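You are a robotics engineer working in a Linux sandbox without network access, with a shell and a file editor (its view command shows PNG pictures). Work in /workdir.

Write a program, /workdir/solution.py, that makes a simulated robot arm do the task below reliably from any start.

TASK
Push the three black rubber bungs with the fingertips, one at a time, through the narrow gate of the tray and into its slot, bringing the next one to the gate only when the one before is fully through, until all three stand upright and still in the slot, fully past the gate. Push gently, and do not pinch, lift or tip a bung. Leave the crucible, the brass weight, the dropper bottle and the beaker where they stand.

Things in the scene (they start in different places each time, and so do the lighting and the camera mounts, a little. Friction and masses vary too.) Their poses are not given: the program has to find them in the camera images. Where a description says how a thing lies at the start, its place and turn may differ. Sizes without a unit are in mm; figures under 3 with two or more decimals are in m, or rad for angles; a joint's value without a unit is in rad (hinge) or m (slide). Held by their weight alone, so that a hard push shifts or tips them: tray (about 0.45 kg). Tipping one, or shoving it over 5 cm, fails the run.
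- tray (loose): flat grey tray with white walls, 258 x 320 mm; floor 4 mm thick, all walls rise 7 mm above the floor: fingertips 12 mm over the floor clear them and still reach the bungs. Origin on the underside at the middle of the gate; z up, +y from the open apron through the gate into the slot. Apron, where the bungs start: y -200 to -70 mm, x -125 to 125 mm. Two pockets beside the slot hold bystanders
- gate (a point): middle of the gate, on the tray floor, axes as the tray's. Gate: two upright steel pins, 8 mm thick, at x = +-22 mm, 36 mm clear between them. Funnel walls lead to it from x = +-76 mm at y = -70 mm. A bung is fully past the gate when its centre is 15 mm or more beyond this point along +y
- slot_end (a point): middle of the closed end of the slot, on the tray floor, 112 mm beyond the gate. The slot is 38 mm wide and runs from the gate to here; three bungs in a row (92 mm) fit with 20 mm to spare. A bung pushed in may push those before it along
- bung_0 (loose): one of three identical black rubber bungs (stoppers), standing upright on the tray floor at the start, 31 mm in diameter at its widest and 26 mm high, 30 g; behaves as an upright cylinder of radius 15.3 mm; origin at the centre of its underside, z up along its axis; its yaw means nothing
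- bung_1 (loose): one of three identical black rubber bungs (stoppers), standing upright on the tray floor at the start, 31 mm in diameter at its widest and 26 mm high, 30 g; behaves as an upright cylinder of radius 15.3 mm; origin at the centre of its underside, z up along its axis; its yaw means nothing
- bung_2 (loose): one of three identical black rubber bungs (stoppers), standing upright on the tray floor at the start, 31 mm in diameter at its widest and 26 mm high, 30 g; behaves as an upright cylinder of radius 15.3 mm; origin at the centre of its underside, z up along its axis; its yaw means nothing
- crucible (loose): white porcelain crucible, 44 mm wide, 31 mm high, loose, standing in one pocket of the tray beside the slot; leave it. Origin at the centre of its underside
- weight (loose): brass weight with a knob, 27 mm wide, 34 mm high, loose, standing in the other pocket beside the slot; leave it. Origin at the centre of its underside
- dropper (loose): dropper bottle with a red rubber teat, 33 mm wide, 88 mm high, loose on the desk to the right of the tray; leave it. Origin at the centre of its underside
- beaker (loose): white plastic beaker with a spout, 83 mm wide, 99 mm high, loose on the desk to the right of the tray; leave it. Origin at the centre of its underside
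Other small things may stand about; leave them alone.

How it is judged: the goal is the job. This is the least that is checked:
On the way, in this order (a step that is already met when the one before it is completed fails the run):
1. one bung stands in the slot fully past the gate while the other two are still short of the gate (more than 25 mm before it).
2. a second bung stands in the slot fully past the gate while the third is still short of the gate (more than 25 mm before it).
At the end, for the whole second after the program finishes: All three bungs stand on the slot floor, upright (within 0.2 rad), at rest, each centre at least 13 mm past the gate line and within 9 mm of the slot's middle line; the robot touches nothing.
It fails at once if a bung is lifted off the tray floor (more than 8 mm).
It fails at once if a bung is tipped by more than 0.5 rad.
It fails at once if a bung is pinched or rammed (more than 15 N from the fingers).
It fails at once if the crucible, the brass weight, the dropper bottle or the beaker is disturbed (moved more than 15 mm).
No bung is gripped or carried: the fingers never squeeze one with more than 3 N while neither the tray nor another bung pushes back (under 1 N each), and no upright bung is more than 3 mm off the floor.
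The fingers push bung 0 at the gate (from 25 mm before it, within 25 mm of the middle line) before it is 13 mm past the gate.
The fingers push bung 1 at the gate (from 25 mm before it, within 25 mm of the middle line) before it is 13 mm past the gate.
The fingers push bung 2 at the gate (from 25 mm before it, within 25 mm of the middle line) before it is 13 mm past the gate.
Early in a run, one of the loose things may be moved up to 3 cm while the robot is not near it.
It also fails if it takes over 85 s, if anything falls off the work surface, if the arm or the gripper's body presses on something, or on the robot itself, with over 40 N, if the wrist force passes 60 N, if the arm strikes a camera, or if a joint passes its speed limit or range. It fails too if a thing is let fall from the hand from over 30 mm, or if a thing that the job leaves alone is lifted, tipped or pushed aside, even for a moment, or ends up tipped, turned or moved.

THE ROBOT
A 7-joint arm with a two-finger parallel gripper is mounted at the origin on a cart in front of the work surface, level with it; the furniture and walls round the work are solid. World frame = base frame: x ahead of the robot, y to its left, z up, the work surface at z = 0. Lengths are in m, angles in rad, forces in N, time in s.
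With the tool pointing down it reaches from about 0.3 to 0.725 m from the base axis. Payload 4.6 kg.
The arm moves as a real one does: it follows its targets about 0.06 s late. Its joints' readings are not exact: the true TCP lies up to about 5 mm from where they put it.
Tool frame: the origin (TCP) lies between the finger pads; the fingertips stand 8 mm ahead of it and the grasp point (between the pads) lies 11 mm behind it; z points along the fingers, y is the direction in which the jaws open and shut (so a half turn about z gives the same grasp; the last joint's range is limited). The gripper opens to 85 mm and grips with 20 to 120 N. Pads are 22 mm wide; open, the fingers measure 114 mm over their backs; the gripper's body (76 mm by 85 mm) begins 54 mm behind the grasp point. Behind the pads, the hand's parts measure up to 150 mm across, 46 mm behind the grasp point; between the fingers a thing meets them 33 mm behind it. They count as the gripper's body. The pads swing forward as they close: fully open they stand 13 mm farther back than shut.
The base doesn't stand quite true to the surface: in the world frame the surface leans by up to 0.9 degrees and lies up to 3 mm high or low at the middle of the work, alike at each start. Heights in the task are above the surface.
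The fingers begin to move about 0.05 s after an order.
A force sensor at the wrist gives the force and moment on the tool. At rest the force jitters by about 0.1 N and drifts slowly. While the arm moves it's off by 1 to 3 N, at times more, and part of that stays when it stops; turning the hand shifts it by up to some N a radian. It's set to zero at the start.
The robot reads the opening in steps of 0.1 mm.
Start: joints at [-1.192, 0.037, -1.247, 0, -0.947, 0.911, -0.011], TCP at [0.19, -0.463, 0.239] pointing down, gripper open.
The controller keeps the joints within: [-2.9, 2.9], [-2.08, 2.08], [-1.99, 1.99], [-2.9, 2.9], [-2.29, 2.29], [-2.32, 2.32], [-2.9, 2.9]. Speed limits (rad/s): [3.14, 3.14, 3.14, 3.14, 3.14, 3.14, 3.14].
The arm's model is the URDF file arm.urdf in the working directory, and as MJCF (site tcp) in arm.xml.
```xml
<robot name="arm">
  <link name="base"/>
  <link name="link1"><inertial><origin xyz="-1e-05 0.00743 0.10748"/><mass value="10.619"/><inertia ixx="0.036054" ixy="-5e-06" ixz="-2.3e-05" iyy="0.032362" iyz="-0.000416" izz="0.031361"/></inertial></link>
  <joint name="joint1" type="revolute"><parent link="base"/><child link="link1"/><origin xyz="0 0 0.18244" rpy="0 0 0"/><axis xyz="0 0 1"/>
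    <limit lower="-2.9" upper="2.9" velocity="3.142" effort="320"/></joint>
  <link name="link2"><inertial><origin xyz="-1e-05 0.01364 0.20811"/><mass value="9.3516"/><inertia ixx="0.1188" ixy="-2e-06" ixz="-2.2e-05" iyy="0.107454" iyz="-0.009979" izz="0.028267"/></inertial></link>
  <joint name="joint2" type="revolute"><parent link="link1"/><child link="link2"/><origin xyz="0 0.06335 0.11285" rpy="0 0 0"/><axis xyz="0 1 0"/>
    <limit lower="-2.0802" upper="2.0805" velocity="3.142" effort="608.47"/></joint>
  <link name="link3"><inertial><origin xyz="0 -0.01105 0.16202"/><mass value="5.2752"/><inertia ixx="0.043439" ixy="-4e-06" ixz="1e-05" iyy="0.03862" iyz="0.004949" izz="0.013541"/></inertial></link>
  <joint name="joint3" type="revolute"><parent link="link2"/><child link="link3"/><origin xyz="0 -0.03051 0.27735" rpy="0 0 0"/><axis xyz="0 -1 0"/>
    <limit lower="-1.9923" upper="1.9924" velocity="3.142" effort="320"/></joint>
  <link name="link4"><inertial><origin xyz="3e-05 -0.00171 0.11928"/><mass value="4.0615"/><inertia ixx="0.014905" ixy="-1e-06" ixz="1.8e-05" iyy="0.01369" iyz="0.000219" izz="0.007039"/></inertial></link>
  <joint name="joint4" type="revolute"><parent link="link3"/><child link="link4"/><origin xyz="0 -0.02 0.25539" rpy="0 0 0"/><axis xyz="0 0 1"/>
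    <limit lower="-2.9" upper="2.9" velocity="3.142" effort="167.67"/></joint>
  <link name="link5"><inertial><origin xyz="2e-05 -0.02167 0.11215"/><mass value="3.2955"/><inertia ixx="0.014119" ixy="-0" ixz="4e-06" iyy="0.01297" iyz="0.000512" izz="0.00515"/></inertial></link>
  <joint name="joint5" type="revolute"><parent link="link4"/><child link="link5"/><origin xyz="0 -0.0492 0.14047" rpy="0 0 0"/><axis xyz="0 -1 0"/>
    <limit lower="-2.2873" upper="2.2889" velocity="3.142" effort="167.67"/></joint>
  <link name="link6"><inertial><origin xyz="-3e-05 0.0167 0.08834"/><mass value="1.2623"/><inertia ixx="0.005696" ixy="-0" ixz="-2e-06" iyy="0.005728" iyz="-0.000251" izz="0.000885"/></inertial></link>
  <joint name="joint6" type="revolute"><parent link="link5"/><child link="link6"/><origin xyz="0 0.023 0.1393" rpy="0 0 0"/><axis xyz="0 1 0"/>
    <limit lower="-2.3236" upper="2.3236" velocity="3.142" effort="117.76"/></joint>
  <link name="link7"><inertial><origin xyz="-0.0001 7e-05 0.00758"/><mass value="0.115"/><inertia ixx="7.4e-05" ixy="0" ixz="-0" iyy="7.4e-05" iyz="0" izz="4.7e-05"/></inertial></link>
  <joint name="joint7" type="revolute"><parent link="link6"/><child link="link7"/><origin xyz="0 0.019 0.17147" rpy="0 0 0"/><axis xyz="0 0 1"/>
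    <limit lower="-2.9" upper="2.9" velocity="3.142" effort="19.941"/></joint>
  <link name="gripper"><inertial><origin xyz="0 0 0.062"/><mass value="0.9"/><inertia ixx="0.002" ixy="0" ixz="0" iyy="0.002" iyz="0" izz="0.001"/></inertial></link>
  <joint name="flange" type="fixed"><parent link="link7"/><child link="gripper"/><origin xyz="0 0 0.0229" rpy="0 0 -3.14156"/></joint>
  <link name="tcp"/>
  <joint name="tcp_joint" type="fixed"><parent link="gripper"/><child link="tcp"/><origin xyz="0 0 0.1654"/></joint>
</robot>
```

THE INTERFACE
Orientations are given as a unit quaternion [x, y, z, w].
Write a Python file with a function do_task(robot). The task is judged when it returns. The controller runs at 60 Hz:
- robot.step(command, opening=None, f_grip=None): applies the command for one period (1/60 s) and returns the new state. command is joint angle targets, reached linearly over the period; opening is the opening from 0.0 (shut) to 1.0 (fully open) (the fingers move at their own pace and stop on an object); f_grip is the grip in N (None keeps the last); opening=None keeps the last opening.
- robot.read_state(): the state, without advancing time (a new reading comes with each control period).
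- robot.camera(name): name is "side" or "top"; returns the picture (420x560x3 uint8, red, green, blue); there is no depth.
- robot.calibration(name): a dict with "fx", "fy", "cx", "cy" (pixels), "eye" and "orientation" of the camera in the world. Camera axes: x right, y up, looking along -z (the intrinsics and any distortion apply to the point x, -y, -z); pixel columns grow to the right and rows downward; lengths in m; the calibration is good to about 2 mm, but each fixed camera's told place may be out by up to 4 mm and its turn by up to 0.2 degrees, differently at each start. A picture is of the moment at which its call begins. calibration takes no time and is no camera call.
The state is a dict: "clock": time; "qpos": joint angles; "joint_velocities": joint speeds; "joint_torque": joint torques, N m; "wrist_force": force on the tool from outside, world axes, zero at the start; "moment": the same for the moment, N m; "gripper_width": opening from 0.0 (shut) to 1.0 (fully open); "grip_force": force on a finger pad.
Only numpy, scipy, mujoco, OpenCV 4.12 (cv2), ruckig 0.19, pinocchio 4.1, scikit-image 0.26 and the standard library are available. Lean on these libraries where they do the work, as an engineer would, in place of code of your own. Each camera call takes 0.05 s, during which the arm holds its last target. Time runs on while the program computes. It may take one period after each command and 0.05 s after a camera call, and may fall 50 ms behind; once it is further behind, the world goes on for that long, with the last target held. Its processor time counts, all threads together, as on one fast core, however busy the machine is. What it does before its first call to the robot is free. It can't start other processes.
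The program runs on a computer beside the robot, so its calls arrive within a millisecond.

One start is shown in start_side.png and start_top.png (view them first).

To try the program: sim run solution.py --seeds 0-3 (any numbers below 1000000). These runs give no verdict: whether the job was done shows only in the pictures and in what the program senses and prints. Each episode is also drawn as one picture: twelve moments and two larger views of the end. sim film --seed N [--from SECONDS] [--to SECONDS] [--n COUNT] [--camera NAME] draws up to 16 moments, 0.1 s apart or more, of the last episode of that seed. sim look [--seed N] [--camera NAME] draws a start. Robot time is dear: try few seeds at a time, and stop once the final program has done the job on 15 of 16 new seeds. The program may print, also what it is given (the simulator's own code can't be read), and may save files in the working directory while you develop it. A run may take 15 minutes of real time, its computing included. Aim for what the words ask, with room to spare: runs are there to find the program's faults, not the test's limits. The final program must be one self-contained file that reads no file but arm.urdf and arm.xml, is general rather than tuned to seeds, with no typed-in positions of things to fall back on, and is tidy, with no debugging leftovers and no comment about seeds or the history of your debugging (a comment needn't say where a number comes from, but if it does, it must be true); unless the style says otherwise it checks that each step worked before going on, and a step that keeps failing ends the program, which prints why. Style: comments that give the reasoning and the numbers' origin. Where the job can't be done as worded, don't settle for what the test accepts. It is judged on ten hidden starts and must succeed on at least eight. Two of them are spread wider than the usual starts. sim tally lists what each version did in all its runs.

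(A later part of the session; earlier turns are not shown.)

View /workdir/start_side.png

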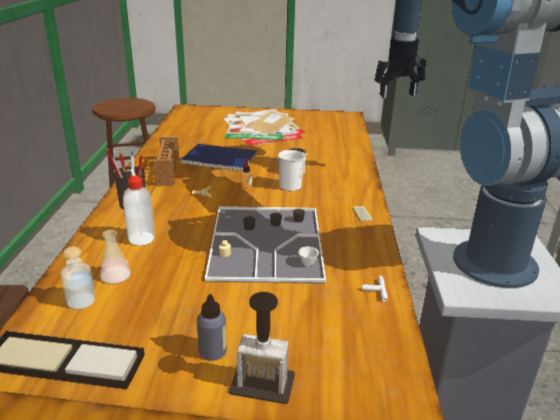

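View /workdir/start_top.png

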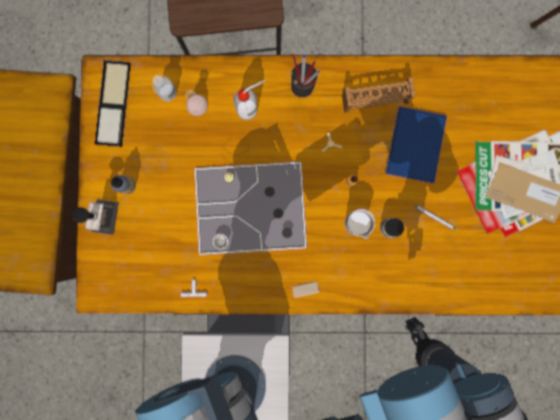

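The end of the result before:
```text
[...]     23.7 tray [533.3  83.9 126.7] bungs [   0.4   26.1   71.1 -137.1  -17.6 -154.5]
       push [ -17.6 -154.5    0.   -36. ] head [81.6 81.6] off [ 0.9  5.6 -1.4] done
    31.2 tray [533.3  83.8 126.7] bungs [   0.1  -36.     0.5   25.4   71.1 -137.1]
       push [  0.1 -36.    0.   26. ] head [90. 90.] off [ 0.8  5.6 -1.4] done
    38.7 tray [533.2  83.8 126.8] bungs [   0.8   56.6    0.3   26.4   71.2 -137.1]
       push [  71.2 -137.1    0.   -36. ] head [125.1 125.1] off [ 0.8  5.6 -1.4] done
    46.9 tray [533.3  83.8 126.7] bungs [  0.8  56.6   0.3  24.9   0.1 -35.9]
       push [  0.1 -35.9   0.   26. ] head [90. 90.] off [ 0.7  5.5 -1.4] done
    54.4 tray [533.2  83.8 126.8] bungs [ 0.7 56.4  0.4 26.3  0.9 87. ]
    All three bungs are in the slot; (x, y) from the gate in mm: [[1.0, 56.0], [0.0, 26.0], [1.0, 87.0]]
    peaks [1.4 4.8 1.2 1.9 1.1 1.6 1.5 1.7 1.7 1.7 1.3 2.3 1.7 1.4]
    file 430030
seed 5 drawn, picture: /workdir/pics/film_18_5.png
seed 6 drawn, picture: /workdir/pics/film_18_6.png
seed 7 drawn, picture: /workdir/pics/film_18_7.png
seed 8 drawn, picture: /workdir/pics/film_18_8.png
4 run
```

```bash
cd /workdir; cat > dev/stress.py <<'E'
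import sys,copy; sys.path.insert(0,'/workdir'); sys.path.insert(0,'/workdir/dev')
import numpy as np, solution as S, wrap
ff=S.Job.find_floor
def find_floor(j):
    ff(j); sc=j.scene; b=sc.bungs[np.argsort(sc.bungs[:,0])]
    d=b[1]-b[0]; L=np.linalg.norm(d); e=b[1]-d/L*.035
    j.offset[:2]=[.0009,.0056]
    j.push(np.array([b[0],e]),np.full(2,np.arctan2(d[1],d[0])),S.WIDE_GAP,.06,False); j.arm.move(S.PARK)
    j.offset[:2]=[-.003,-.002]
S.Job.find_floor=find_floor
do_task=wrap.do_task
E
sim film --seed 8 --from 49.6 --to 52.6 --n 9 --camera side; cp pics/part_8_0.png dev/chain.png; sim run dev/stress.py --seeds 8-8
```

View /workdir/dev/chain.png

```text
picture: /workdir/pics/part_1_8.png
seed 8: ran (71.17 s, 1.1 s of it while the program computed)
  peaks (forces smoothed over 0.04 s; joint_speed as a share of its limit): {'wrist_N': 6.4, 'joint_speed': 0.54}
  printed:
    0.0 tray [533.3  83.8 126. ] bungs [ -64.2 -114.4  -17.5 -154.4   71.2 -137. ]
    8.4 tray [533.3  83.9 126.7] bungs [ -64.3 -114.4   71.1 -137.1  -17.5 -154.4]
       push [ -64.3 -114.4  -44.1 -131.7] head [-40.6 -40.6] off [ 0.9  5.6 -1.4] done
       push [ -64.3 -114.4    0.   -36. ] head [54.  49.4] off [-3.  -2.  -1.4] moved
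    17.0 tray [533.3  83.8 126.7] bungs [ -45.  -131.    71.1 -137.1  -17.5 -154.5]
       push [  71.1 -137.1    0.   -36. ] head [108.6 131.4] off [-3.  -2.  -1.4] done
    25.2 tray [533.3  83.9 126.7] bungs [  -4.8  -42.9  -45.  -131.   -17.5 -154.5]
       push [ -4.8 -42.9   0.   26. ] head [90. 90.] off [ 0.9  5.4 -1.4] done
    33.0 tray [533.3  83.9 126.7] bungs [   0.4   26.   -45.  -131.   -17.5 -154.5]
       push [ -17.5 -154.5   48.   -80. ] head [48.7 48.7] off [ 0.9  5.4 -1.4] done
    40.4 tray [533.3  83.9 126.8] bungs [   0.4   26.   -35.5 -113.3   47.4  -80.3]
       push [ 47.4 -80.3   0.  -36. ] head [136.9 136.9] off [ 1.4  5.8 -1.4] done
    47.7 tray [533.3  83.9 126.7] bungs [   0.4   25.4  -35.5 -113.2    0.8  -35.5]
       push [  0.8 -35.5   0.   26. ] head [90. 90.] off [ 0.7  5.2 -1.4] done
    55.2 tray [533.2  83.8 126.8] bungs [   0.7   56.4    0.3   26.2  -35.5 -113.3]
       push [ -35.5 -113.3    0.   -36. ] head [65.3 65.3] off [ 0.7  5.2 -1.4] done
    62.2 tray [533.3  83.8 126.7] bungs [  0.7  56.4   0.2  24.5  -0.3 -36.6]
       push [ -0.3 -36.6   0.   26. ] head [90. 90.] off [ 0.9  5.9 -1.4] done
    69.7 tray [533.2  83.9 126.8] bungs [ 0.7 56.7  0.8 87.7  0.5 26.7]
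    All three bungs are in the slot; (x, y) from the gate in mm: [[1.0, 57.0], [1.0, 88.0], [1.0, 27.0]]
    peaks [1.4 4.8 1.7 1.7 2.  2.6 1.1 1.4 1.5 2.1 1.5 2.1 1.4 1.3 1.3 2.  1.6 2. ]
    file 430030
seed 8 drawn, picture: /workdir/pics/film_19_8.png
1 run
cp: cannot stat 'pics/part_8_0.png': No such file or directory
```

```text
The path /workdir/dev/chain.png does not exist. Please provide a valid path.
```

View /workdir/pics/part_1_8.png

```bash
cd /workdir; cat solution.py; python -m pyflakes solution.py
```

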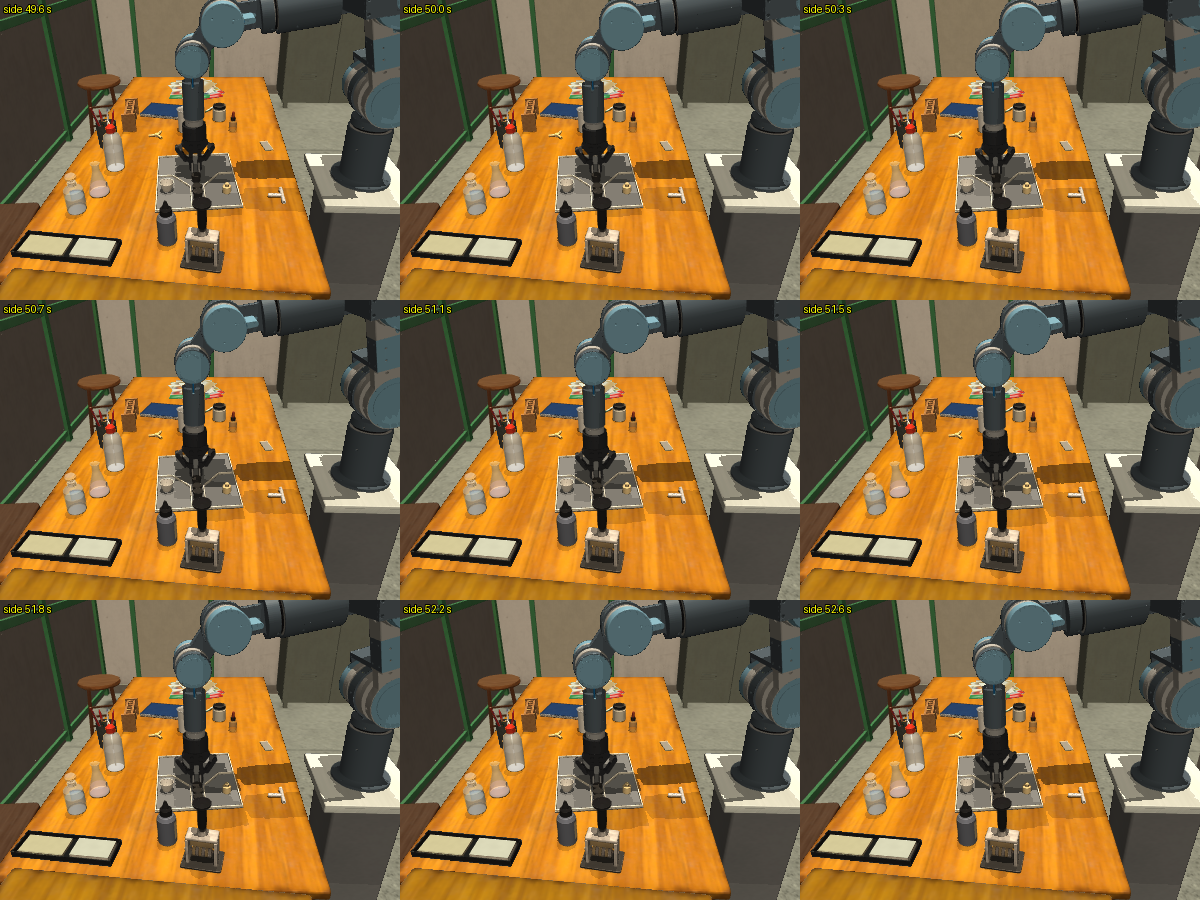

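```text
"""Push three rubber bungs through the tray's gate into its slot, one at a time.

The jaws stay open by less than a bung's width and push edge-on, so that the two pad edges form
a notch behind the bung. Two contacts keep a disc centred where one would let it roll away.

Each bung gets two pushes: one to a stop in the funnel, and one through the gate. The arm parks
and both cameras look after every push. The gate leaves only 2.7 mm a side, less than the errors
of the cameras and of the arm, so bungs are measured against the tray in the same picture, and the
place where a push really left a bung tells how far off the hand is. A touch gives the height.

Lengths are in m and angles in rad; "tray frame" is the frame of the task description.
"""
import os

import cv2
import mujoco
import numpy as np
from ruckig import InputParameter, Ruckig, Trajectory
from scipy.interpolate import make_interp_spline
from scipy.ndimage import map_coordinates
from scipy.optimize import least_squares
from scipy.spatial import cKDTree
from scipy.spatial.transform import Rotation

# --- Sizes from the task description ---
DT = 1 / 60
FLOOR = 0.004                   # top of the tray floor
WALL_TOP = FLOOR + 0.007
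WALL_HALF = 0.002               # (258 mm outside - 250 mm of apron) / 2 is a 4 mm wall
PIN_X, PIN_R = 0.022, 0.004
BUNG_R, BUNG_H = 0.0153, 0.026
PAST_GATE = 0.015
FULL_OPENING = 0.085
TIP_AHEAD = 0.008               # fingertips ahead of the TCP
PAD_HALF = 0.011
FINGER_THICK = 0.0145           # (114 mm over the backs - 85 mm of opening) / 2
PUSH_HEIGHT = 0.012             # clears the walls, and is low enough not to tip a bung

# Centre lines of the walls in the tray frame. The first three are half of the rim.
_HALF = np.array([[(0, -202), (127, -202)], [(127, -202), (127, 114)], [(127, 114), (0, 114)],
                  [(21, 114), (21, 0)], [(22, 0), (76, -70)], [(76, -70), (127, -70)]]) / 1000
WALLS = np.concatenate([_HALF, _HALF * [-1, 1]])
OUTLINE = np.array([(-129, -204), (129, -204), (129, 116), (-129, 116)]) / 1000  # anticlockwise
BUNG_FOOT_R = 0.0125            # in the pictures a bung tapers to about 25 mm at its foot

# --- Choices ---
WIDE_GAP = 0.022                # the notch catches a bung up to half the gap off its line
NARROW_GAP = 0.014              # at the gate: a flatter notch is less apt to wedge it on a pin
STAGE_Y = -0.036                # the stop in the funnel: about 20 mm from both funnel walls
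NEAR_GATE_Y = STAGE_Y - 0.02    # a bung beyond this has its turn at the gate
FINAL_Y = 0.026                 # three in a row may end between 15 and 35 mm: about the middle
SETTLE_LENGTH = 0.04            # measured: a bung 5 mm off the line is in the notch within 35 mm
MIN_RADIUS = 0.02               # in a tighter bend friction rolls the bung out of the notch
HOVER = 0.12                    # fingertip height for travel, above the 99 mm beaker
PARK = np.array([0.30, -0.25, 0.17, -np.pi / 2])  # TCP x, y, z, yaw: out of both cameras' way
MAX_REACH = 0.778               # the arm model is fully stretched at about 0.787 at HOVER
BLOCKED_FORCE = 5.0             # sensor error is up to 3 N in motion; a bung slides at about 0.3 N
TIME_LIMIT = 85.0
PUSH_TIME = 9.0                 # allowance for one more push, with its travel and the look after


class Failure(Exception):
    """A step cannot be done, or keeps failing."""


def unit(angle):
    return np.stack([np.cos(angle), np.sin(angle)], -1)


def wrap(angle):
    return (angle + np.pi) % (2 * np.pi) - np.pi


def lift(xy, z):
    """Points in a plane, given a height."""
    xy = np.asarray(xy)
    return np.concatenate([xy, np.broadcast_to(z, xy.shape[:-1])[..., None]], -1)


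def grid(xs, ys):
    return np.stack(np.meshgrid(xs, ys), -1)


def to_world(pose, points):
    """Tray frame to world. A pose is (x, y, z, yaw, pitch, roll)."""
    return points @ Rotation.from_euler("ZYX", pose[3:]).as_matrix().T + pose[:3]


def wall_distance(xy):
    """Distance from points in the tray frame to the nearest wall face or gate pin."""
    start, along = WALLS[:, 0], WALLS[:, 1] - WALLS[:, 0]
    rel = xy[..., None, :] - start
    t = np.clip((rel * along).sum(-1) / (along * along).sum(-1), 0, 1)
    walls = np.linalg.norm(rel - t[..., None] * along, axis=-1).min(-1) - WALL_HALF
    return np.minimum(walls, np.hypot(abs(xy[..., 0]) - PIN_X, xy[..., 1]) - PIN_R)


def open_floor(step, clearance):
    """Grid points of the apron, funnel and slot that are at least `clearance` from the walls."""
    half = np.arange(step, 0.125, step)
    xy = grid(np.r_[-half[::-1], 0, half], np.arange(-0.2, 0.112, step)).reshape(-1, 2)
    width = np.interp(xy[:, 1], [-0.0701, -0.07, 0], [0.125, 0.076, PIN_X])
    return xy[(abs(xy[:, 0]) < width) & (wall_distance(xy) >= clearance)]


# ------------------------------------------------------------------------------------ vision

def sample(image, uv):
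    return map_coordinates(image, [uv[..., 1], uv[..., 0]], order=1, mode="nearest")


def points_along(segments):
    """Points 5 mm apart on the segments, away from their corners, and the directions there."""
    points, directions = [], []
    for a, b in segments:
        length = np.linalg.norm(b - a)
        for t in np.arange(0.009, length - 0.008, 0.005):
            points.append(a + (b - a) * t / length)
            directions.append((b - a) / length)
    return np.array(points), np.array(directions)


def search_across(image, uv, normal, reach, ridge):
    """Find a bright line (ridge) or a rising edge within `reach` px along each normal.

    Returns the pixels found, to a fraction of a pixel, and their contrast.
    """
    half = 2.0 if ridge else 1.0    # px: just past a wall's flank, or past the lens blur
    offsets = np.arange(-reach, reach + 0.01, 0.25)
    line = uv[:, None] + normal[:, None] * offsets[:, None]
    before, after = (sample(image, line + s * half * normal[:, None]) for s in (-1, 1))
    response = sample(image, line) - np.maximum(before, after) if ridge else after - before
    contrast = response.max(1)
    near_peak = abs(offsets - offsets[response.argmax(1), None]) < 1.6
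    weight = np.clip(response - 0.5 * contrast[:, None], 0, None) * near_peak
    shift = (weight * offsets).sum(1) / (weight.sum(1) + 1e-9)
    return uv + normal * shift[:, None], contrast


class View:
    """One camera, with the tray's pose as this camera sees it.

    Keeping a pose for each camera cancels that camera's calibration error in everything that is
    measured in the tray frame.
    """

    def __init__(self, calibration):
        self.eye = np.array(calibration["eye"])
        self.axes = Rotation.from_quat(calibration["orientation"]).as_matrix() * [1, -1, -1]
        self.focal = np.array([calibration["fx"], calibration["fy"]])
        self.centre = np.array([calibration["cx"], calibration["cy"]])
        self.tray = None

    def set_image(self, image):
        rgb = image.astype(np.float32)
        self.grey = rgb.mean(2)
        self.white = rgb.min(2)
        # Red minus blue is large on wood and near zero on both the grey floor and the white walls.
        self.warmth = rgb[..., 0] - rgb[..., 2]
        # As a ratio it holds in shadow too: about 0.9 on wood.
        self.wood = (self.warmth > 0.4 * (rgb[..., 0] + rgb[..., 2])).astype(np.float32)

    def project(self, world):
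        v = (world - self.eye) @ self.axes
        return v[..., :2] / v[..., 2:] * self.focal + self.centre

    def pixels(self, points, pose=None):
        """Pixels of points in the tray frame."""
        return self.project(to_world(self.tray if pose is None else pose, points))

    def normals(self, points, tangents, pose=None):
        """Image normals of curves on the tray; outward for one that runs anticlockwise."""
        t = self.pixels(points + 1e-3 * tangents, pose) - self.pixels(points, pose)
        return t[:, ::-1] * [-1, 1] / np.linalg.norm(t, axis=1, keepdims=True)

    def guess_tray(self, yaws):
        """Rough pose, up to a half turn: the best match of a tray-sized hole in the wood."""
        cell, half = 0.005, 46      # the template holds the tray's 206 mm half diagonal and a band
        xy = grid(np.arange(0.1, 1.05, cell), np.arange(-0.6, 0.6, cell))
        not_wood = 1 - sample(self.wood, self.project(lift(xy, WALL_TOP)))
        middle = OUTLINE.mean(0)
        steps = np.arange(-half, half + 1) * cell
        cells = grid(steps, steps)
        best, pose = -np.inf, None
        for yaw in yaws:
            axes = unit(np.array([yaw, yaw + np.pi / 2]))
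            outside = (abs(cells @ axes.T) - (OUTLINE[2] - middle)).max(-1)
            inner, band = outside < 0, (outside >= 0) & (outside < 0.02)
            template = (inner / inner.sum() - band / band.sum()).astype(np.float32)
            _, score, _, (i, j) = cv2.minMaxLoc(cv2.matchTemplate(not_wood, template, cv2.TM_CCORR))
            if score > best:
                best, pose = score, np.r_[xy[j + half, i + half] - middle @ axes, 0, yaw, 0, 0]
        return pose

    def _fit_lines(self, image, points, directions, pose, free, ridge):
        """Fit the `free` pose entries to lines in the image; also give the share that fit."""
        pose = pose.copy()
        # The surface is within a few mm and 0.9 degrees of level; x, y and yaw have no prior.
        prior = 0.5 / np.array([np.inf, np.inf, 0.005, np.inf, 0.01, 0.01])
        for reach in (5, 2.5):
            normal = self.normals(points, lift(directions, 0.0), pose)
            found, contrast = search_across(image, self.pixels(points, pose), normal, reach, ridge)
            seen = contrast > 8     # grey levels; pixel noise is about 1

            def residuals(values):
                pose[free] = values
                misses = ((self.pixels(points, pose) - found) * normal).sum(1)
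                return np.r_[misses[seen], prior * pose]

            fit = least_squares(residuals, pose[free], loss="soft_l1", f_scale=0.3, xtol=1e-5)
            pose[free] = fit.x
        return pose, (abs(fit.fun[:-6]) < 1).sum() / len(points)

    def fit_outline(self, pose):
        """From above the walls can be as bright as the floor, so use the edge against the wood."""
        xy, directions = points_along(zip(OUTLINE, np.roll(OUTLINE, -1, 0)))
        outward = to_world(pose, lift(directions[:, ::-1] * [1, -1], 0.0)) - pose[:3]
        faces_camera = (outward * (self.eye - to_world(pose, lift(xy, 0.0)))).sum(1) > 0
        points = lift(xy, np.where(faces_camera, 0.0, WALL_TOP))
        return self._fit_lines(self.warmth, points, directions, pose, [0, 1, 3], ridge=False)

    def fit_walls(self, pose, free):
        """From the side the tops of the walls are bright lines, which also show the lean."""
        xy, directions = points_along(WALLS)
        return self._fit_lines(self.white, lift(xy, WALL_TOP), directions, pose, free, ridge=True)

    def darkness(self):
        """How much darker than their surroundings small things are; wide shadows count for nil."""
        log = np.log(self.grey + 5)     # the 5 keeps noise in black from counting
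        wider_than_bung = cv2.getStructuringElement(cv2.MORPH_ELLIPSE, (21, 21))
        # Opening first takes out the white walls, which would make the slot's floor look dark.
        no_walls = cv2.morphologyEx(log, cv2.MORPH_OPEN, np.ones((5, 5), np.uint8))
        return cv2.morphologyEx(no_walls, cv2.MORPH_CLOSE, wider_than_bung) - log

    def bung_outline(self, xy):
        """Points and tangents of a bung's outline, from its foot's centre, clear of its shadow.

        That is its whole top rim seen from above, else the rim's far half and the upper flanks.
        """
        eye = Rotation.from_euler("ZYX", self.tray[3:]).inv().apply(self.eye - self.tray[:3])
        away = xy - eye[:2]
        bearing = np.arctan2(away[1], away[0])
        overhead = np.linalg.norm(away) < 0.5 * eye[2]
        angles = bearing + (np.arange(20) * np.pi / 10 if overhead else np.linspace(-1.4, 1.4, 11))
        points = [lift(BUNG_R * unit(angles), BUNG_H)]
        tangents = [lift(unit(angles + np.pi / 2), 0.0)]
        if not overhead:
            for side in (-1, 1):
                across = unit(bearing + side * np.pi / 2)
                foot, rim = lift(BUNG_FOOT_R * across, 0.0), lift(BUNG_R * across, BUNG_H)
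                points.append(foot + np.linspace(0.55, 0.95, 5)[:, None] * (rim - foot))
                tangents.append(np.tile(side * (foot - rim) / BUNG_H, (5, 1)))
        return np.concatenate(points), np.concatenate(tangents)

    def bung_hull(self, xy):
        ring = unit(np.arange(16) * np.pi / 8)
        body = np.r_[lift(xy + BUNG_FOOT_R * ring, FLOOR), lift(xy + BUNG_R * ring, FLOOR + BUNG_H)]
        return cv2.convexHull(self.pixels(body).astype(np.float32))


def bung_interior(radii, heights):
    """Points inside a bung that stands at the tray's origin."""
    ring = unit(np.arange(8) * np.pi / 4)
    return np.concatenate([lift(r * ring, FLOOR + h) for r in radii for h in heights])


class Scene:
    """What the cameras know: the tray's pose, and the bungs and clutter in the tray frame."""

    TOP_FACE = bung_interior((0.006, 0.013), (BUNG_H,))
    BODY = bung_interior((0.010,), (0.003, 0.013, 0.024))
    PLACES = open_floor(0.003, BUNG_R - 0.003)

    def __init__(self, robot):
        self.robot = robot
        self.top, self.side = View(robot.calibration("top")), View(robot.calibration("side"))
        self.tray = self.bungs = self.clutter = None

    def survey(self):
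        """Measure everything afresh. The arm must be out of the way."""
        for _ in range(3):
            self.top.set_image(self.robot.camera("top"))
            self.side.set_image(self.robot.camera("side"))
            try:
                self._find_tray()
                self._find_bungs()
                self._find_clutter()
                return
            except Failure as failure:  # something may have been on the move: look again
                reason = failure
        raise reason

    def _find_tray(self):
        first = self.tray is None
        yaws = np.radians(np.arange(-90, 90, 4)) if first else self.tray[3] + np.arange(-4, 5) / 15
        top, top_share = self.top.fit_outline(self.top.guess_tray(yaws))
        if first:
            # The outline is the same after a half turn; the inner walls tell which way it lies.
            turned = np.r_[to_world(top, lift(2 * OUTLINE.mean(0), 0.0)), top[3] + np.pi, 0, 0]
            fits = [(*self.side.fit_walls(p, list(range(6))), p) for p in (top, turned)]
            side, side_share, top = max(fits, key=lambda fit: fit[1])
        else:
            # Height and lean cannot change, and holding them makes x and y repeat better.
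            guess = self.side.tray + top - self.top.tray
            side, side_share = self.side.fit_walls(guess, [0, 1, 3])
        if min(top_share, side_share) < 0.5:
            raise Failure("cannot find the tray in both pictures")
< truncated lines 308-458 >
...others, NARROW_GAP) > 0.004


def plan_approach(bungs, waiting, scene, calibrated):
    """The cheapest route of any waiting bung to the stop in the funnel, or None."""
    controls = grid(np.arange(-10, 11) * 0.012, np.arange(-0.2, -0.02, 0.012)).reshape(-1, 2)
    if bungs[waiting[0], 1] > NEAR_GATE_Y:      # one at a time: the others stay back
        waiting = waiting[:1]
    best, plan = np.inf, None
    for i in waiting:
        start, others = bungs[i], np.delete(bungs, i, 0)
        end = np.array([0, np.clip(start[1] + 0.01, STAGE_Y, -0.02)])
        points, headings = curves(start, np.r_[[(start + end) / 2], controls], end)
        costs = route_costs(points, headings, others, scene, calibrated)
        if costs.min() < best and room_behind(end - [0, 0.002], others):
            best, plan = costs.min(), (points[costs.argmin()], headings[costs.argmin()])
    return plan


def plan_shuffle(bungs, waiting, scene, calibrated):
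    """A straight push that stays on the apron and gives the bungs more room.

    It frees bungs that block each other, and it measures the hand's error when the first bung
    stands too near the gate for that.
    """
    ends = open_floor(0.012, BUNG_R + 0.01)
    # Stay on the apron, and clear of where the fingers land behind a bung in the funnel.
    stop = np.array([0, STAGE_Y - 0.005])
    ends = np.array([end for end in ends if end[1] < -0.07 and room_behind(stop, [end])])
    best, plan = np.inf, None
    for i in waiting:
        start, others = bungs[i], np.delete(bungs, i, 0)
        points, headings = curves(start, (start + ends) / 2, ends)
        # 80 mm between centres leaves room for the fingers on every side.
        spacing = np.minimum(np.linalg.norm(points[:, [0, -1], None] - others, axis=-1), 0.08)
        gain = (spacing[:, 1] - spacing[:, 0]).sum(1)
        # Two that nearly touch can only be parted by brushing past one, which just slides aside.
        costs = route_costs(points, headings, others, scene, calibrated, berth=-0.01) - 10 * gain
        costs[route_length(points) < SETTLE_LENGTH] = np.inf
        if calibrated:      # nothing is left to measure, so a push that gains no room is idle
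            costs[gain < 0.005] += 2
        if costs.min() < best:
            best, plan = costs.min(), (points[costs.argmin()], headings[costs.argmin()])
    if plan is None:
        raise Failure("there is no room, within reach, to push any of the remaining bungs")
    return plan


def plan_gate(bungs, i):
    """The route of bung i through the gate, or None if it is not lined up with room behind."""
    x, y = start = bungs[i]
    if y < NEAR_GATE_Y or abs(x) > 0.012 or not room_behind(start, np.delete(bungs, i, 0)):
        return None
    # Join the middle line at a slope of 1 in 3, well inside the notch's hold, and before the pins.
    join = [[0, min(y + 3 * abs(x) + 0.004, -0.006)]] if y < -0.012 else []
    points = np.array([start, *join, [0, FINAL_Y]])
    return points, np.full(len(points), np.pi / 2)


# ------------------------------------------------------------------------------------ motion

class Arm:
    """Straight-line motion with the tool pointing down. A pose is the TCP's (x, y, z, yaw)."""

    def __init__(self, robot, model):
        self.robot, self.model, self.data = robot, model, mujoco.MjData(model)
        self.state = robot.read_state()
        self.q = np.array(self.state["qpos"])
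        self.posture = self.q.copy()
        position, rotation = self._forward(self.q)
        self.pose = np.r_[position, np.arctan2(rotation[1, 0], rotation[0, 0])]
        self.gap = WIDE_GAP

    def _forward(self, q):
        self.data.qpos[:] = q
        mujoco.mj_kinematics(self.model, self.data)
        mujoco.mj_comPos(self.model, self.data)
        site = self.data.site("tcp")
        return site.xpos.copy(), site.xmat.reshape(3, 3).copy()

    def measured_position(self):
        return self._forward(self.state["qpos"])[0]

    def step(self, pose):
        c, s = unit(pose[3])
        wanted = np.array([[c, s, 0], [s, -c, 0], [0, 0, -1]])
        jacobian = np.zeros((6, 7))
        # The spare joint drifts back to the start's pitch posture, which keeps the elbow up.
        q, drift = self.q, np.r_[0, 0.01 * (self.posture - self.q)[1:6], 0]
        for _ in range(3):
            position, rotation = self._forward(q)
            mujoco.mj_jacSite(self.model, self.data, jacobian[:3], jacobian[3:],
                              self.model.site("tcp").id)
            turn = Rotation.from_matrix(wanted @ rotation.T).as_rotvec()
            error = np.r_[pose[:3] - position, turn] - jacobian @ drift
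            damped = jacobian @ jacobian.T + 1e-5 * np.eye(6)
            q, drift = q + drift + jacobian.T @ np.linalg.solve(damped, error), np.zeros(7)
        low, high = self.model.jnt_range.T
        if abs(q - self.q).max() > 3.0 * DT or (q < low).any() or (q > high).any():
            raise Failure("the motion would pass a joint's speed limit or range")
        self.q, self.pose = q, np.array(pose)
        self.state = self.robot.step(q, self.gap / FULL_OPENING, 20)

    def hold(self, seconds):
        for _ in range(round(seconds / DT)):
            self.step(self.pose)

    def follow(self, path, length, speed, accel, force_limit=np.inf):
        """Run along path(0..1) from rest to rest. Stop and give False if the force limit is met."""
        limits = InputParameter(1)
        limits.current_position, limits.target_position = [0.0], [max(length, 1e-6)]
        limits.max_velocity, limits.max_acceleration = [speed], [accel]
        limits.max_jerk = [10 * accel]
        profile = Trajectory(1)
        Ruckig(1).calculate(limits, profile)
        bias = np.array(self.state["wrist_force"])
        for t in np.arange(DT, profile.duration + DT, DT):
            self.step(path(profile.at_time(min(t, profile.duration))[0][0] / max(length, 1e-6)))
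            if np.linalg.norm(self.state["wrist_force"] - bias) > force_limit:
                return False
        return True

    def move(self, goal, speed=0.45, accel=1.5, force_limit=np.inf):
        start, change = self.pose, goal - self.pose
        # Counting a radian as 0.3 m keeps the last joint, which also offsets the first, in limits.
        length = np.hypot(np.linalg.norm(change[:3]), 0.3 * change[3])
        return self.follow(lambda u: start + u * change, length, speed, accel, force_limit)


# -------------------------------------------------------------------------------------- task

class Job:
    def __init__(self, robot, model):
        self.arm, self.scene = Arm(robot, model), Scene(robot)
        self.offset = np.zeros(3)   # added to a place as the cameras give it, to send the arm there
        self.calibrated = False     # whether a push has measured the offset's x and y yet

    def hand_pose(self, xy, height, heading):
        """The arm's pose that puts the fingertips `height` over a point of the tray floor."""
        tray = self.scene.tray
        position = to_world(tray, lift(xy, FLOOR + height + TIP_AHEAD)) + self.offset
        return np.r_[position, tray[3] + heading]

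    def half_turns(self, points, headings):
        """The multiple of pi to add to the headings: the notch works from either edge of the pads.

        The last joint's angle is about the arm's bearing minus the tool's yaw. Of the choices that
        keep it 0.25 inside its range, take the one that is nearest to the parked hand.
        """
        x, y, _ = to_world(self.scene.tray, lift(points, 0.0)).T
        turns = np.pi * np.arange(-3, 4)
        yaws = turns[:, None] + self.scene.tray[3] + headings
        excess = np.maximum(abs(np.arctan2(y, x) - yaws).max(1) - 2.65, 0)
        return turns[(abs(yaws[:, 0] - PARK[3]) + 100 * excess).argmin()]

    def park_and_look(self):
        """Park and survey; give how far the tray has moved since the survey before."""
        self.arm.move(PARK)
        before = to_world(self.scene.tray, lift(OUTLINE, 0.0))
        self.scene.survey()
        return np.linalg.norm(to_world(self.scene.tray, lift(OUTLINE, 0.0)) - before, axis=1).max()

    def find_floor(self):
        """Touch the tray floor: cameras and arm are out by more than the 5 mm over the walls."""
        arm, scene = self.arm, self.scene
        spots = open_floor(0.005, 0.036)    # the fingertips' half diagonal is 27 mm
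        for _ in range(3):
            room = finger_clearance(spots, np.pi / 2, scene.bungs, WIDE_GAP)
            reach = np.linalg.norm(to_world(scene.tray, lift(spots, 0.0)), axis=1)
            # Best is near the gate, and out of range of a bung that is moved by 3 cm meanwhile.
            merit = np.minimum(room, 0.035) - 0.03 * np.linalg.norm(spots, axis=1)
            spot = spots[(merit - np.maximum(reach - 0.72, 0)).argmax()]
            heading = np.pi / 2 + self.half_turns([spot], np.pi / 2)
            floor = self.hand_pose(spot, 0.0, heading)
            arm.move(self.hand_pose(spot, HOVER, heading))
            touched = False
            # The floor may be 3 mm high, 2 mm more from the lean, and the TCP 5 mm out.
            if scene.bungs_unmoved() and self.descend(spot, heading, 0.011):
                arm.hold(0.15)
                # The contact stiffens by some 30 N a mm and the arm lags, hence the creep.
                touched = not arm.move(self.hand_pose(spot, -0.011, heading), 0.005, 0.1, 2.5)
            height = arm.measured_position()[2] - floor[2]
            arm.move(np.r_[arm.pose[:2], floor[2] + HOVER, arm.pose[3]])
            # If things have moved, the fingers may have met a wall or a bung instead.
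            if (self.park_and_look() < 0.005 and touched
                    and finger_clearance(spot, np.pi / 2, scene.bungs, WIDE_GAP) > 0.005):
                self.offset[2] += height
                return
        raise Failure("could not touch the tray floor")

    def descend(self, xy, heading, height):
        """Come down from HOVER, slowly from just above the bungs' tops; False if obstructed."""
        self.arm.move(self.hand_pose(xy, BUNG_H + 0.01, heading), 0.3)
        self.arm.hold(0.1)
        return self.arm.move(self.hand_pose(xy, height, heading), 0.04, 0.4, BLOCKED_FORCE)

    def push(self, points, headings, gap, speed, check_first):
        """Push the bung at points[0] along the route; give "done", "moved" or "blocked"."""
        arm = self.arm
        arm.gap = gap
        yaws = headings + self.half_turns(points, headings)
        landing = points[0] - standoff(self.calibrated) * unit(headings[0])
        tcp = np.r_[[landing], points - seat(gap) * unit(headings)]
        poses = np.array([self.hand_pose(xy, PUSH_HEIGHT, yaw)
                          for xy, yaw in zip(tcp, np.r_[yaws[0], yaws])])
        # Counting a radian as 50 mm slows the hand in the bends.
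        steps = np.linalg.norm(np.diff(poses, axis=0) * [1, 1, 1, 0.05], axis=1)
        along = np.r_[0, np.cumsum(steps)]
        path = make_interp_spline(along / along[-1], poses, k=1)

        above = self.hand_pose(landing, HOVER, yaws[0])
        arm.move(above)
        if check_first and not self.scene.bungs_unmoved():
            return "moved"
        free = self.descend(landing, yaws[0], PUSH_HEIGHT)
        if free:
            free = arm.follow(path, along[-1], speed, 0.3, BLOCKED_FORCE)
            # Let the arm catch up, then back off: pads that rose against the rubber would tip it.
            arm.hold(0.1 if free else 0)
            facing = arm.pose[3] - (yaws[0] - headings[0])
            arm.move(arm.pose - np.r_[0.004 * unit(facing), 0, 0], 0.05, 0.5)
        arm.move(np.r_[arm.pose[:2], above[2], arm.pose[3]])
        return "done" if free else "blocked"

    def check_apron_push(self, points):
        """Whether a bung arrived. It stops in the notch, so it also shows where the hand went."""
        bungs, tray = self.scene.bungs, self.scene.tray
        miss = bungs[np.linalg.norm(bungs - points[-1], axis=1).argmin()] - points[-1]
        if np.linalg.norm(miss) > 0.015:    # more than the errors can add up to: it left the notch
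            return False
        if route_length(points) >= SETTLE_LENGTH:
            self.offset[:2] -= (to_world(tray, lift(miss, 0.0)) - tray[:3])[:2]
            self.calibrated = True
        return True

    def waiting(self):
        """The bungs not yet through, nearest the gate first; 3 mm spare for measuring error."""
        y = self.scene.bungs[:, 1]
        return [i for i in np.argsort(-y) if y[i] < PAST_GATE + 0.003]

    def run(self):
        scene = self.scene
        scene.survey()
        self.find_floor()
        setbacks, dragged, outcome = 0, 0.0, None
        while waiting := self.waiting():
            if self.arm.state["clock"] > TIME_LIMIT - PUSH_TIME:
                raise Failure("no time is left for another push")
            plan = plan_gate(scene.bungs, waiting[0]) if self.calibrated else None
            at_gate = plan is not None
            if not at_gate:
                situation = scene.bungs, waiting, scene, self.calibrated
                plan = plan_approach(*situation) or plan_shuffle(*situation)
            gap, speed = (NARROW_GAP, 0.035) if at_gate else (WIDE_GAP, 0.06)
            # The quick check gets no second say: the survey that follows its alarm has the last.
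            outcome = self.push(*plan, gap, speed, check_first=outcome != "moved")
            tray_shift = self.park_and_look()
            if outcome == "moved":
                continue
            if at_gate:
                worked = len(self.waiting()) < len(waiting)
                dragged += tray_shift
                # After a miss, measure the hand's error again if there is a bung to do it with.
                self.calibrated = worked or len(waiting) == 1
            else:
                worked = outcome == "done" and tray_shift < 0.003 and self.check_apron_push(plan[0])
            if worked:
                setbacks = 0 if at_gate else setbacks
                continue
            setbacks += 1
            print("A push", "at the gate" if at_gate else "on the apron",
                  "was blocked." if outcome == "blocked" else "missed its mark.")
            if setbacks == 3:
                raise Failure("three pushes failed without a bung getting through")
            if dragged > 0.015:     # one more jam could add 35 mm, and the tray may go 50 mm
                raise Failure("a bung jams in the gate and drags the tray")


def do_task(robot):
    cv2.setNumThreads(1)    # all threads count against the clock, so more would gain nothing
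    model = mujoco.MjModel.from_xml_path(os.path.join(os.path.dirname(__file__), "arm.xml"))
    job = Job(robot, model)
    try:
        job.run()
    except Failure as failure:
        print("Stopped:", failure)
        return
    print("All three bungs are in the slot; (x, y) from the gate in mm:",
          np.round(1000 * job.scene.bungs).tolist())
```

```bash
cd /workdir; python - <<'E'
s=open('solution.py').read()
def rep(a,b):
    global s
    assert s.count(a)==1,a
    s=s.replace(a,b)
rep('''def wrap(angle):
    return (angle + np.pi) % (2 * np.pi) - np.pi


''','')
rep("# in a tighter bend friction rolls the bung out of the notch","# turning on the spot would let friction roll a bung out of the notch"[:0]+"# keep advancing in bends, so that the bung stays in the notch")
rep("BLOCKED_FORCE = 5.0             # sensor error is up to 3 N in motion; a bung slides at about 0.3 N\n",
    "BLOCKED_FORCE = 5.0             # the sensor errs by up to 3 N in motion; a bung weighs 0.3 N\nTOUCH_FORCE = 3.5               # just above that error\n")
rep('''        for _ in range(3):
            room =''','''        for attempt in range(3):
            room =''')
rep('''            # The floor may be 3 mm high, 2 mm more from the lean, and the TCP 5 mm out.
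            if scene.bungs_unmoved() and self.descend(spot, heading, 0.011):
                arm.hold(0.15)
                # The contact stiffens by some 30 N a mm and the arm lags, hence the creep.
                touched = not arm.move(self.hand_pose(spot, -0.011, heading), 0.005, 0.1, 2.5)
''','''            # The floor may be 3 mm off, 2 mm more from the lean, and the TCP 5 mm: search +-11 mm.
            if (attempt > 0 or scene.bungs_unmoved()) and self.descend(spot, heading, 0.011):
                arm.hold(0.15)
                # The contact is stiff and the arm lags (measured: 23 N at 12 mm/s), so creep.
                below = self.hand_pose(spot, -0.011, heading)
                touched = not arm.move(below, 0.005, 0.1, TOUCH_FORCE)
''')
rep("np.round(1000 * job.scene.bungs).tolist()","np.round(1000 * job.scene.bungs).astype(int).tolist()")
rep("# --- Sizes from the task description ---","# --- Sizes, from the task description unless noted ---")
open('solution.py','w').write(s)
E
sed -n 300,465p solution.py; sim run solution.py --seeds 100-103
```

```text
            # Height and lean cannot change, and holding them makes x and y repeat better.
            guess = self.side.tray + top - self.top.tray
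            side, side_share = self.side.fit_walls(guess, [0, 1, 3])
        if min(top_share, side_share) < 0.5:
            raise Failure("cannot find the tray in both pictures")
        self.top.tray, self.side.tray = top, side
        # The side camera looks along y and so is poor at y; the height comes from a touch.
        self.tray = np.r_[(top[0] + side[0]) / 2, top[1], 0, (top[3] + side[3]) / 2, side[4:]]

    def _find_bungs(self):
        """Take the three places that look dark in both views, then fit their outlines."""
        places = lift(self.PLACES, 0.0)[:, None]
        above, beside = (
            sample(np.clip(view.darkness(), 0, 1.2), view.pixels(places + inside)).mean(1)
            for view, inside in ((self.top, self.TOP_FACE), (self.side, self.BODY)))
        # The side view tells a bung from a shadow, but things on the desk may hide the slot.
        score = above * np.where(self.PLACES[:, 1] > 0, 1.0, beside)
        patches, left = [], score.copy()
        for _ in range(3):
            distance = np.linalg.norm(self.PLACES - self.PLACES[left.argmax()], axis=1)
            patches.append(np.flatnonzero(distance < BUNG_R))
            left[distance < 1.7 * BUNG_R] = 0
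        # A row of touching bungs is one dark bar, in which a single pick can fall between two:
        # take the best three places together that do not overlap (to within the 3 mm grid).
        triples = np.stack(np.meshgrid(*patches), -1).reshape(-1, 3)
        xy = self.PLACES[triples]
        apart = np.linalg.norm(xy - np.roll(xy, 1, 1), axis=-1).min(1) > 2 * BUNG_R - 0.003
        best = triples[(score[triples].sum(1) * apart).argmax()]
        if score[best].min() < 0.2:     # measured: about 0.7 for a bung, under 0.2 for shadows
            raise Failure("cannot see three bungs on the tray")
        bungs = list(self.PLACES[best])
        for reach in (2.5, 1.5):
            for i in range(3):
                bungs[i] = self._fit_bung(bungs[i], bungs[:i] + bungs[i + 1:], reach)
        self.bungs = np.array(bungs)

    def _fit_bung(self, xy, others, reach):
        edges = []
        for view in (self.top, self.side):
            # Cap the picture at the floor's brightness, or a white wall would draw the edge to it.
            floor = np.percentile(sample(view.grey, view.pixels(lift(self.PLACES, FLOOR))), 70)
            image = np.minimum(view.grey, floor)
            shape, tangents = view.bung_outline(xy)
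            points = shape + lift(xy, FLOOR)
            uv, normal = view.pixels(points), view.normals(points, tangents)
            found, contrast = search_across(image, uv, normal, reach, ridge=False)
            seen = contrast > 0.2 * sample(image, found)
            for hull in map(view.bung_hull, others):    # no edge shows where two bungs overlap
                seen &= [cv2.pointPolygonTest(hull, p.tolist(), True) < -1 for p in uv + normal]
            edges.append((view, shape[seen], found[seen], normal[seen]))
        if sum(len(edge[1]) for edge in edges) < 6:
            raise Failure("a dark patch on the tray has no bung's outline")

        def residuals(p):
            return np.concatenate([((view.pixels(shape + lift(p, FLOOR)) - found) * normal).sum(1)
                                   for view, shape, found, normal in edges] + [(p - xy) / 0.01])

        return least_squares(residuals, xy, loss="soft_l1", f_scale=0.3, xtol=1e-4).x

    def _find_clutter(self):
        """Whatever is not wood round the tray. Its height is unknown, so it all counts as tall."""
        xy = grid(np.arange(-0.25, 0.25, 0.005), np.arange(-0.33, 0.15, 0.005)).reshape(-1, 2)
        off_tray = ((xy < OUTLINE[0] - 0.01) | (xy > OUTLINE[2] + 0.01)).any(1)
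        not_wood = sample(self.top.wood, self.top.pixels(lift(xy, 0.0))) < 0.5
        self.clutter = cKDTree(xy[off_tray & not_wood])

    def bungs_unmoved(self):
        """Quick side check under the arm: its shadow only darkens, a vacated place lightens."""
        uv = self.side.pixels(lift(self.bungs, 0.0)[:, None] + self.BODY)
        now = self.robot.camera("side").astype(np.float32).mean(2)
        lighter = sample(now, uv) > 1.3 * sample(self.side.grey, uv) + 5
        return lighter.mean(1).max() < 0.15


# ---------------------------------------------------------------------------------- planning

def seat(gap):
    """How far the TCP is behind the centre of a bung that sits in the notch."""
    return PAD_HALF + np.sqrt(BUNG_R ** 2 - (gap / 2) ** 2)


def standoff(calibrated):
    """How far behind a bung's centre the TCP comes down: touching, plus the hand's likely error."""
    return PAD_HALF + BUNG_R + (0.004 if calibrated else 0.012)


def finger_clearance(tcp, heading, bungs, gap):
    """Distance from the rectangle round both fingertips to the nearest of `bungs`."""
    nearest = np.full(np.broadcast_shapes(tcp.shape[:-1], np.shape(heading)), np.inf)
    for bung in bungs:
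        along = abs(((bung - tcp) * unit(heading)).sum(-1)) - PAD_HALF
        across = abs(((bung - tcp) * unit(heading + np.pi / 2)).sum(-1)) - gap / 2 - FINGER_THICK
        nearest = np.minimum(nearest, np.hypot(np.maximum(along, 0), np.maximum(across, 0)))
    return nearest - BUNG_R


def curves(start, controls, ends):
    """Quadratic Bezier routes for a bung: their points, and the heading at each point."""
    u = np.linspace(0, 1, 24)[:, None]
    first, second = (controls - start)[:, None], (ends - controls)[:, None]
    tangent = (1 - u) * first + u * second
    headings = np.unwrap(np.arctan2(tangent[..., 1], tangent[..., 0]), axis=1)
    return start + (2 * u - u * u) * first + u * u * second, headings


def route_length(points):
    return np.linalg.norm(np.diff(points, axis=-2), axis=-1).sum(-1)


def route_costs(points, headings, others, scene, calibrated, berth=0.004):
    """Cost of pushing a bung along each route; infinite if it cannot be done.

    The cost is the length in m, plus charges for turning and for passing close to anything.
    `berth` is the least room to keep from the other bungs in passing.
    """
    behind = np.full(points.shape[1], seat(WIDE_GAP))
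    behind[0] = standoff(calibrated)
    tcp = points - behind[:, None] * unit(headings)

    wall_room = wall_distance(points) - BUNG_R
    bung_room = np.linalg.norm(points[:, :, None] - others, axis=-1).min(-1) - 2 * BUNG_R
    finger_room = finger_clearance(tcp, headings, others, WIDE_GAP)
    # Higher up the hand is a body of 43 mm radius with knuckles reaching 65 mm along the jaws.
    knuckle = 0.045 * unit(headings + np.pi / 2)
    hand_room = np.min([scene.clutter.query(tcp + k * knuckle, distance_upper_bound=0.07)[0] - r
                        for k, r in ((0, 0.043), (-1, 0.02), (1, 0.02))], axis=0)
    reach = np.linalg.norm(to_world(scene.tray, lift(tcp, 0.0))[..., :2], axis=-1).max(1)
    length, turns = route_length(points), abs(np.diff(headings, axis=1))

    def shortfall(room, wanted):
        return np.clip(1 - room / wanted, 0, None) ** 2

    margin = 0.010 if calibrated else 0.016     # about twice the hand's likely error
    cost = (length + 0.04 * turns.sum(1)
            + 1.5 * shortfall(np.minimum(wall_room, bung_room), margin).mean(1)
            + 0.5 * shortfall(finger_room, margin).max(1)
            + 0.5 * shortfall(finger_room[:, 0], margin)    # coming down on a bung is the worst
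            + 0.3 * shortfall(hand_room, 0.025).max(1)
            + 0.2 * shortfall(MAX_REACH - reach, 0.04))
    if not calibrated:
        # The hand's error is largest along the world's y, which only one camera sees well. Along
        # the push it does no harm, but across it the notch could miss the bung.
        cost += 0.08 * np.cos(headings[:, 0] + scene.tray[3]) ** 2
    possible = (finger_room[:, 0] > 0.4 * margin) & (reach < MAX_REACH)
    possible &= np.minimum(finger_room, bung_room).min(1) > berth
    # A bung that starts against a wall may leave it, but must come no closer.
    possible &= wall_room.min(1) >= np.minimum(wall_room[:, 0] - 0.0005, 0.004)
    possible &= (np.linalg.norm(np.diff(points, axis=1), axis=-1) >= MIN_RADIUS * turns).all(1)
    possible &= turns.sum(1) < 2.2      # what the last joint's range allows from any heading
    possible &= calibrated | (length >= SETTLE_LENGTH)
    return np.where(possible, cost, np.inf)


def room_behind(xy, others):
    """Whether the fingers fit behind a bung at xy, to push it at the gate."""
    return finger_clearance(xy - [0, standoff(True)], np.pi / 2, others, NARROW_GAP) > 0.004


def plan_approach(bungs, waiting, scene, calibrated):
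    """The cheapest route of any waiting bung to the stop in the funnel, or None."""
    controls = grid(np.arange(-10, 11) * 0.012, np.arange(-0.2, -0.02, 0.012)).reshape(-1, 2)
    if bungs[waiting[0], 1] > NEAR_GATE_Y:      # one at a time: the others stay back
        waiting = waiting[:1]
    best, plan = np.inf, None
    for i in waiting:
        start, others = bungs[i], np.delete(bungs, i, 0)
seed 100: ran (54.8 s, 0.98 s of it while the program computed)
  peaks (forces smoothed over 0.04 s; joint_speed as a share of its limit): {'wrist_N': 6.41, 'joint_speed': 0.55}
  printed:
    All three bungs are in the slot; (x, y) from the gate in mm: [[0, 88], [0, 58], [0, 26]]
seed 101: ran (54.54 s, 1.02 s of it while the program computed)
  peaks (forces smoothed over 0.04 s; joint_speed as a share of its limit): {'wrist_N': 6.93, 'joint_speed': 0.56}
  printed:
    All three bungs are in the slot; (x, y) from the gate in mm: [[0, 56], [0, 26], [0, 86]]
seed 102: ran (1.6 s)
  peaks (forces smoothed over 0.04 s; joint_speed as a share of its limit): {'wrist_N': 0.05, 'joint_speed': 0.0}
  printed:
    Stopped: cannot find the tray in both pictures
seed 103: ran (55.01 s, 0.79 s of it while the program computed)
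  peaks (forces smoothed over 0.04 s; joint_speed as a share of its limit): {'wrist_N': 5.87, 'joint_speed': 0.51}
  printed:
    All three bungs are in the slot; (x, y) from the gate in mm: [[0, 76], [1, 37], [0, 23]]
seed 100 drawn, picture: /workdir/pics/film_23_100.png
seed 101 drawn, picture: /workdir/pics/film_23_101.png
seed 103 drawn, picture: /workdir/pics/film_23_103.png
4 run
```

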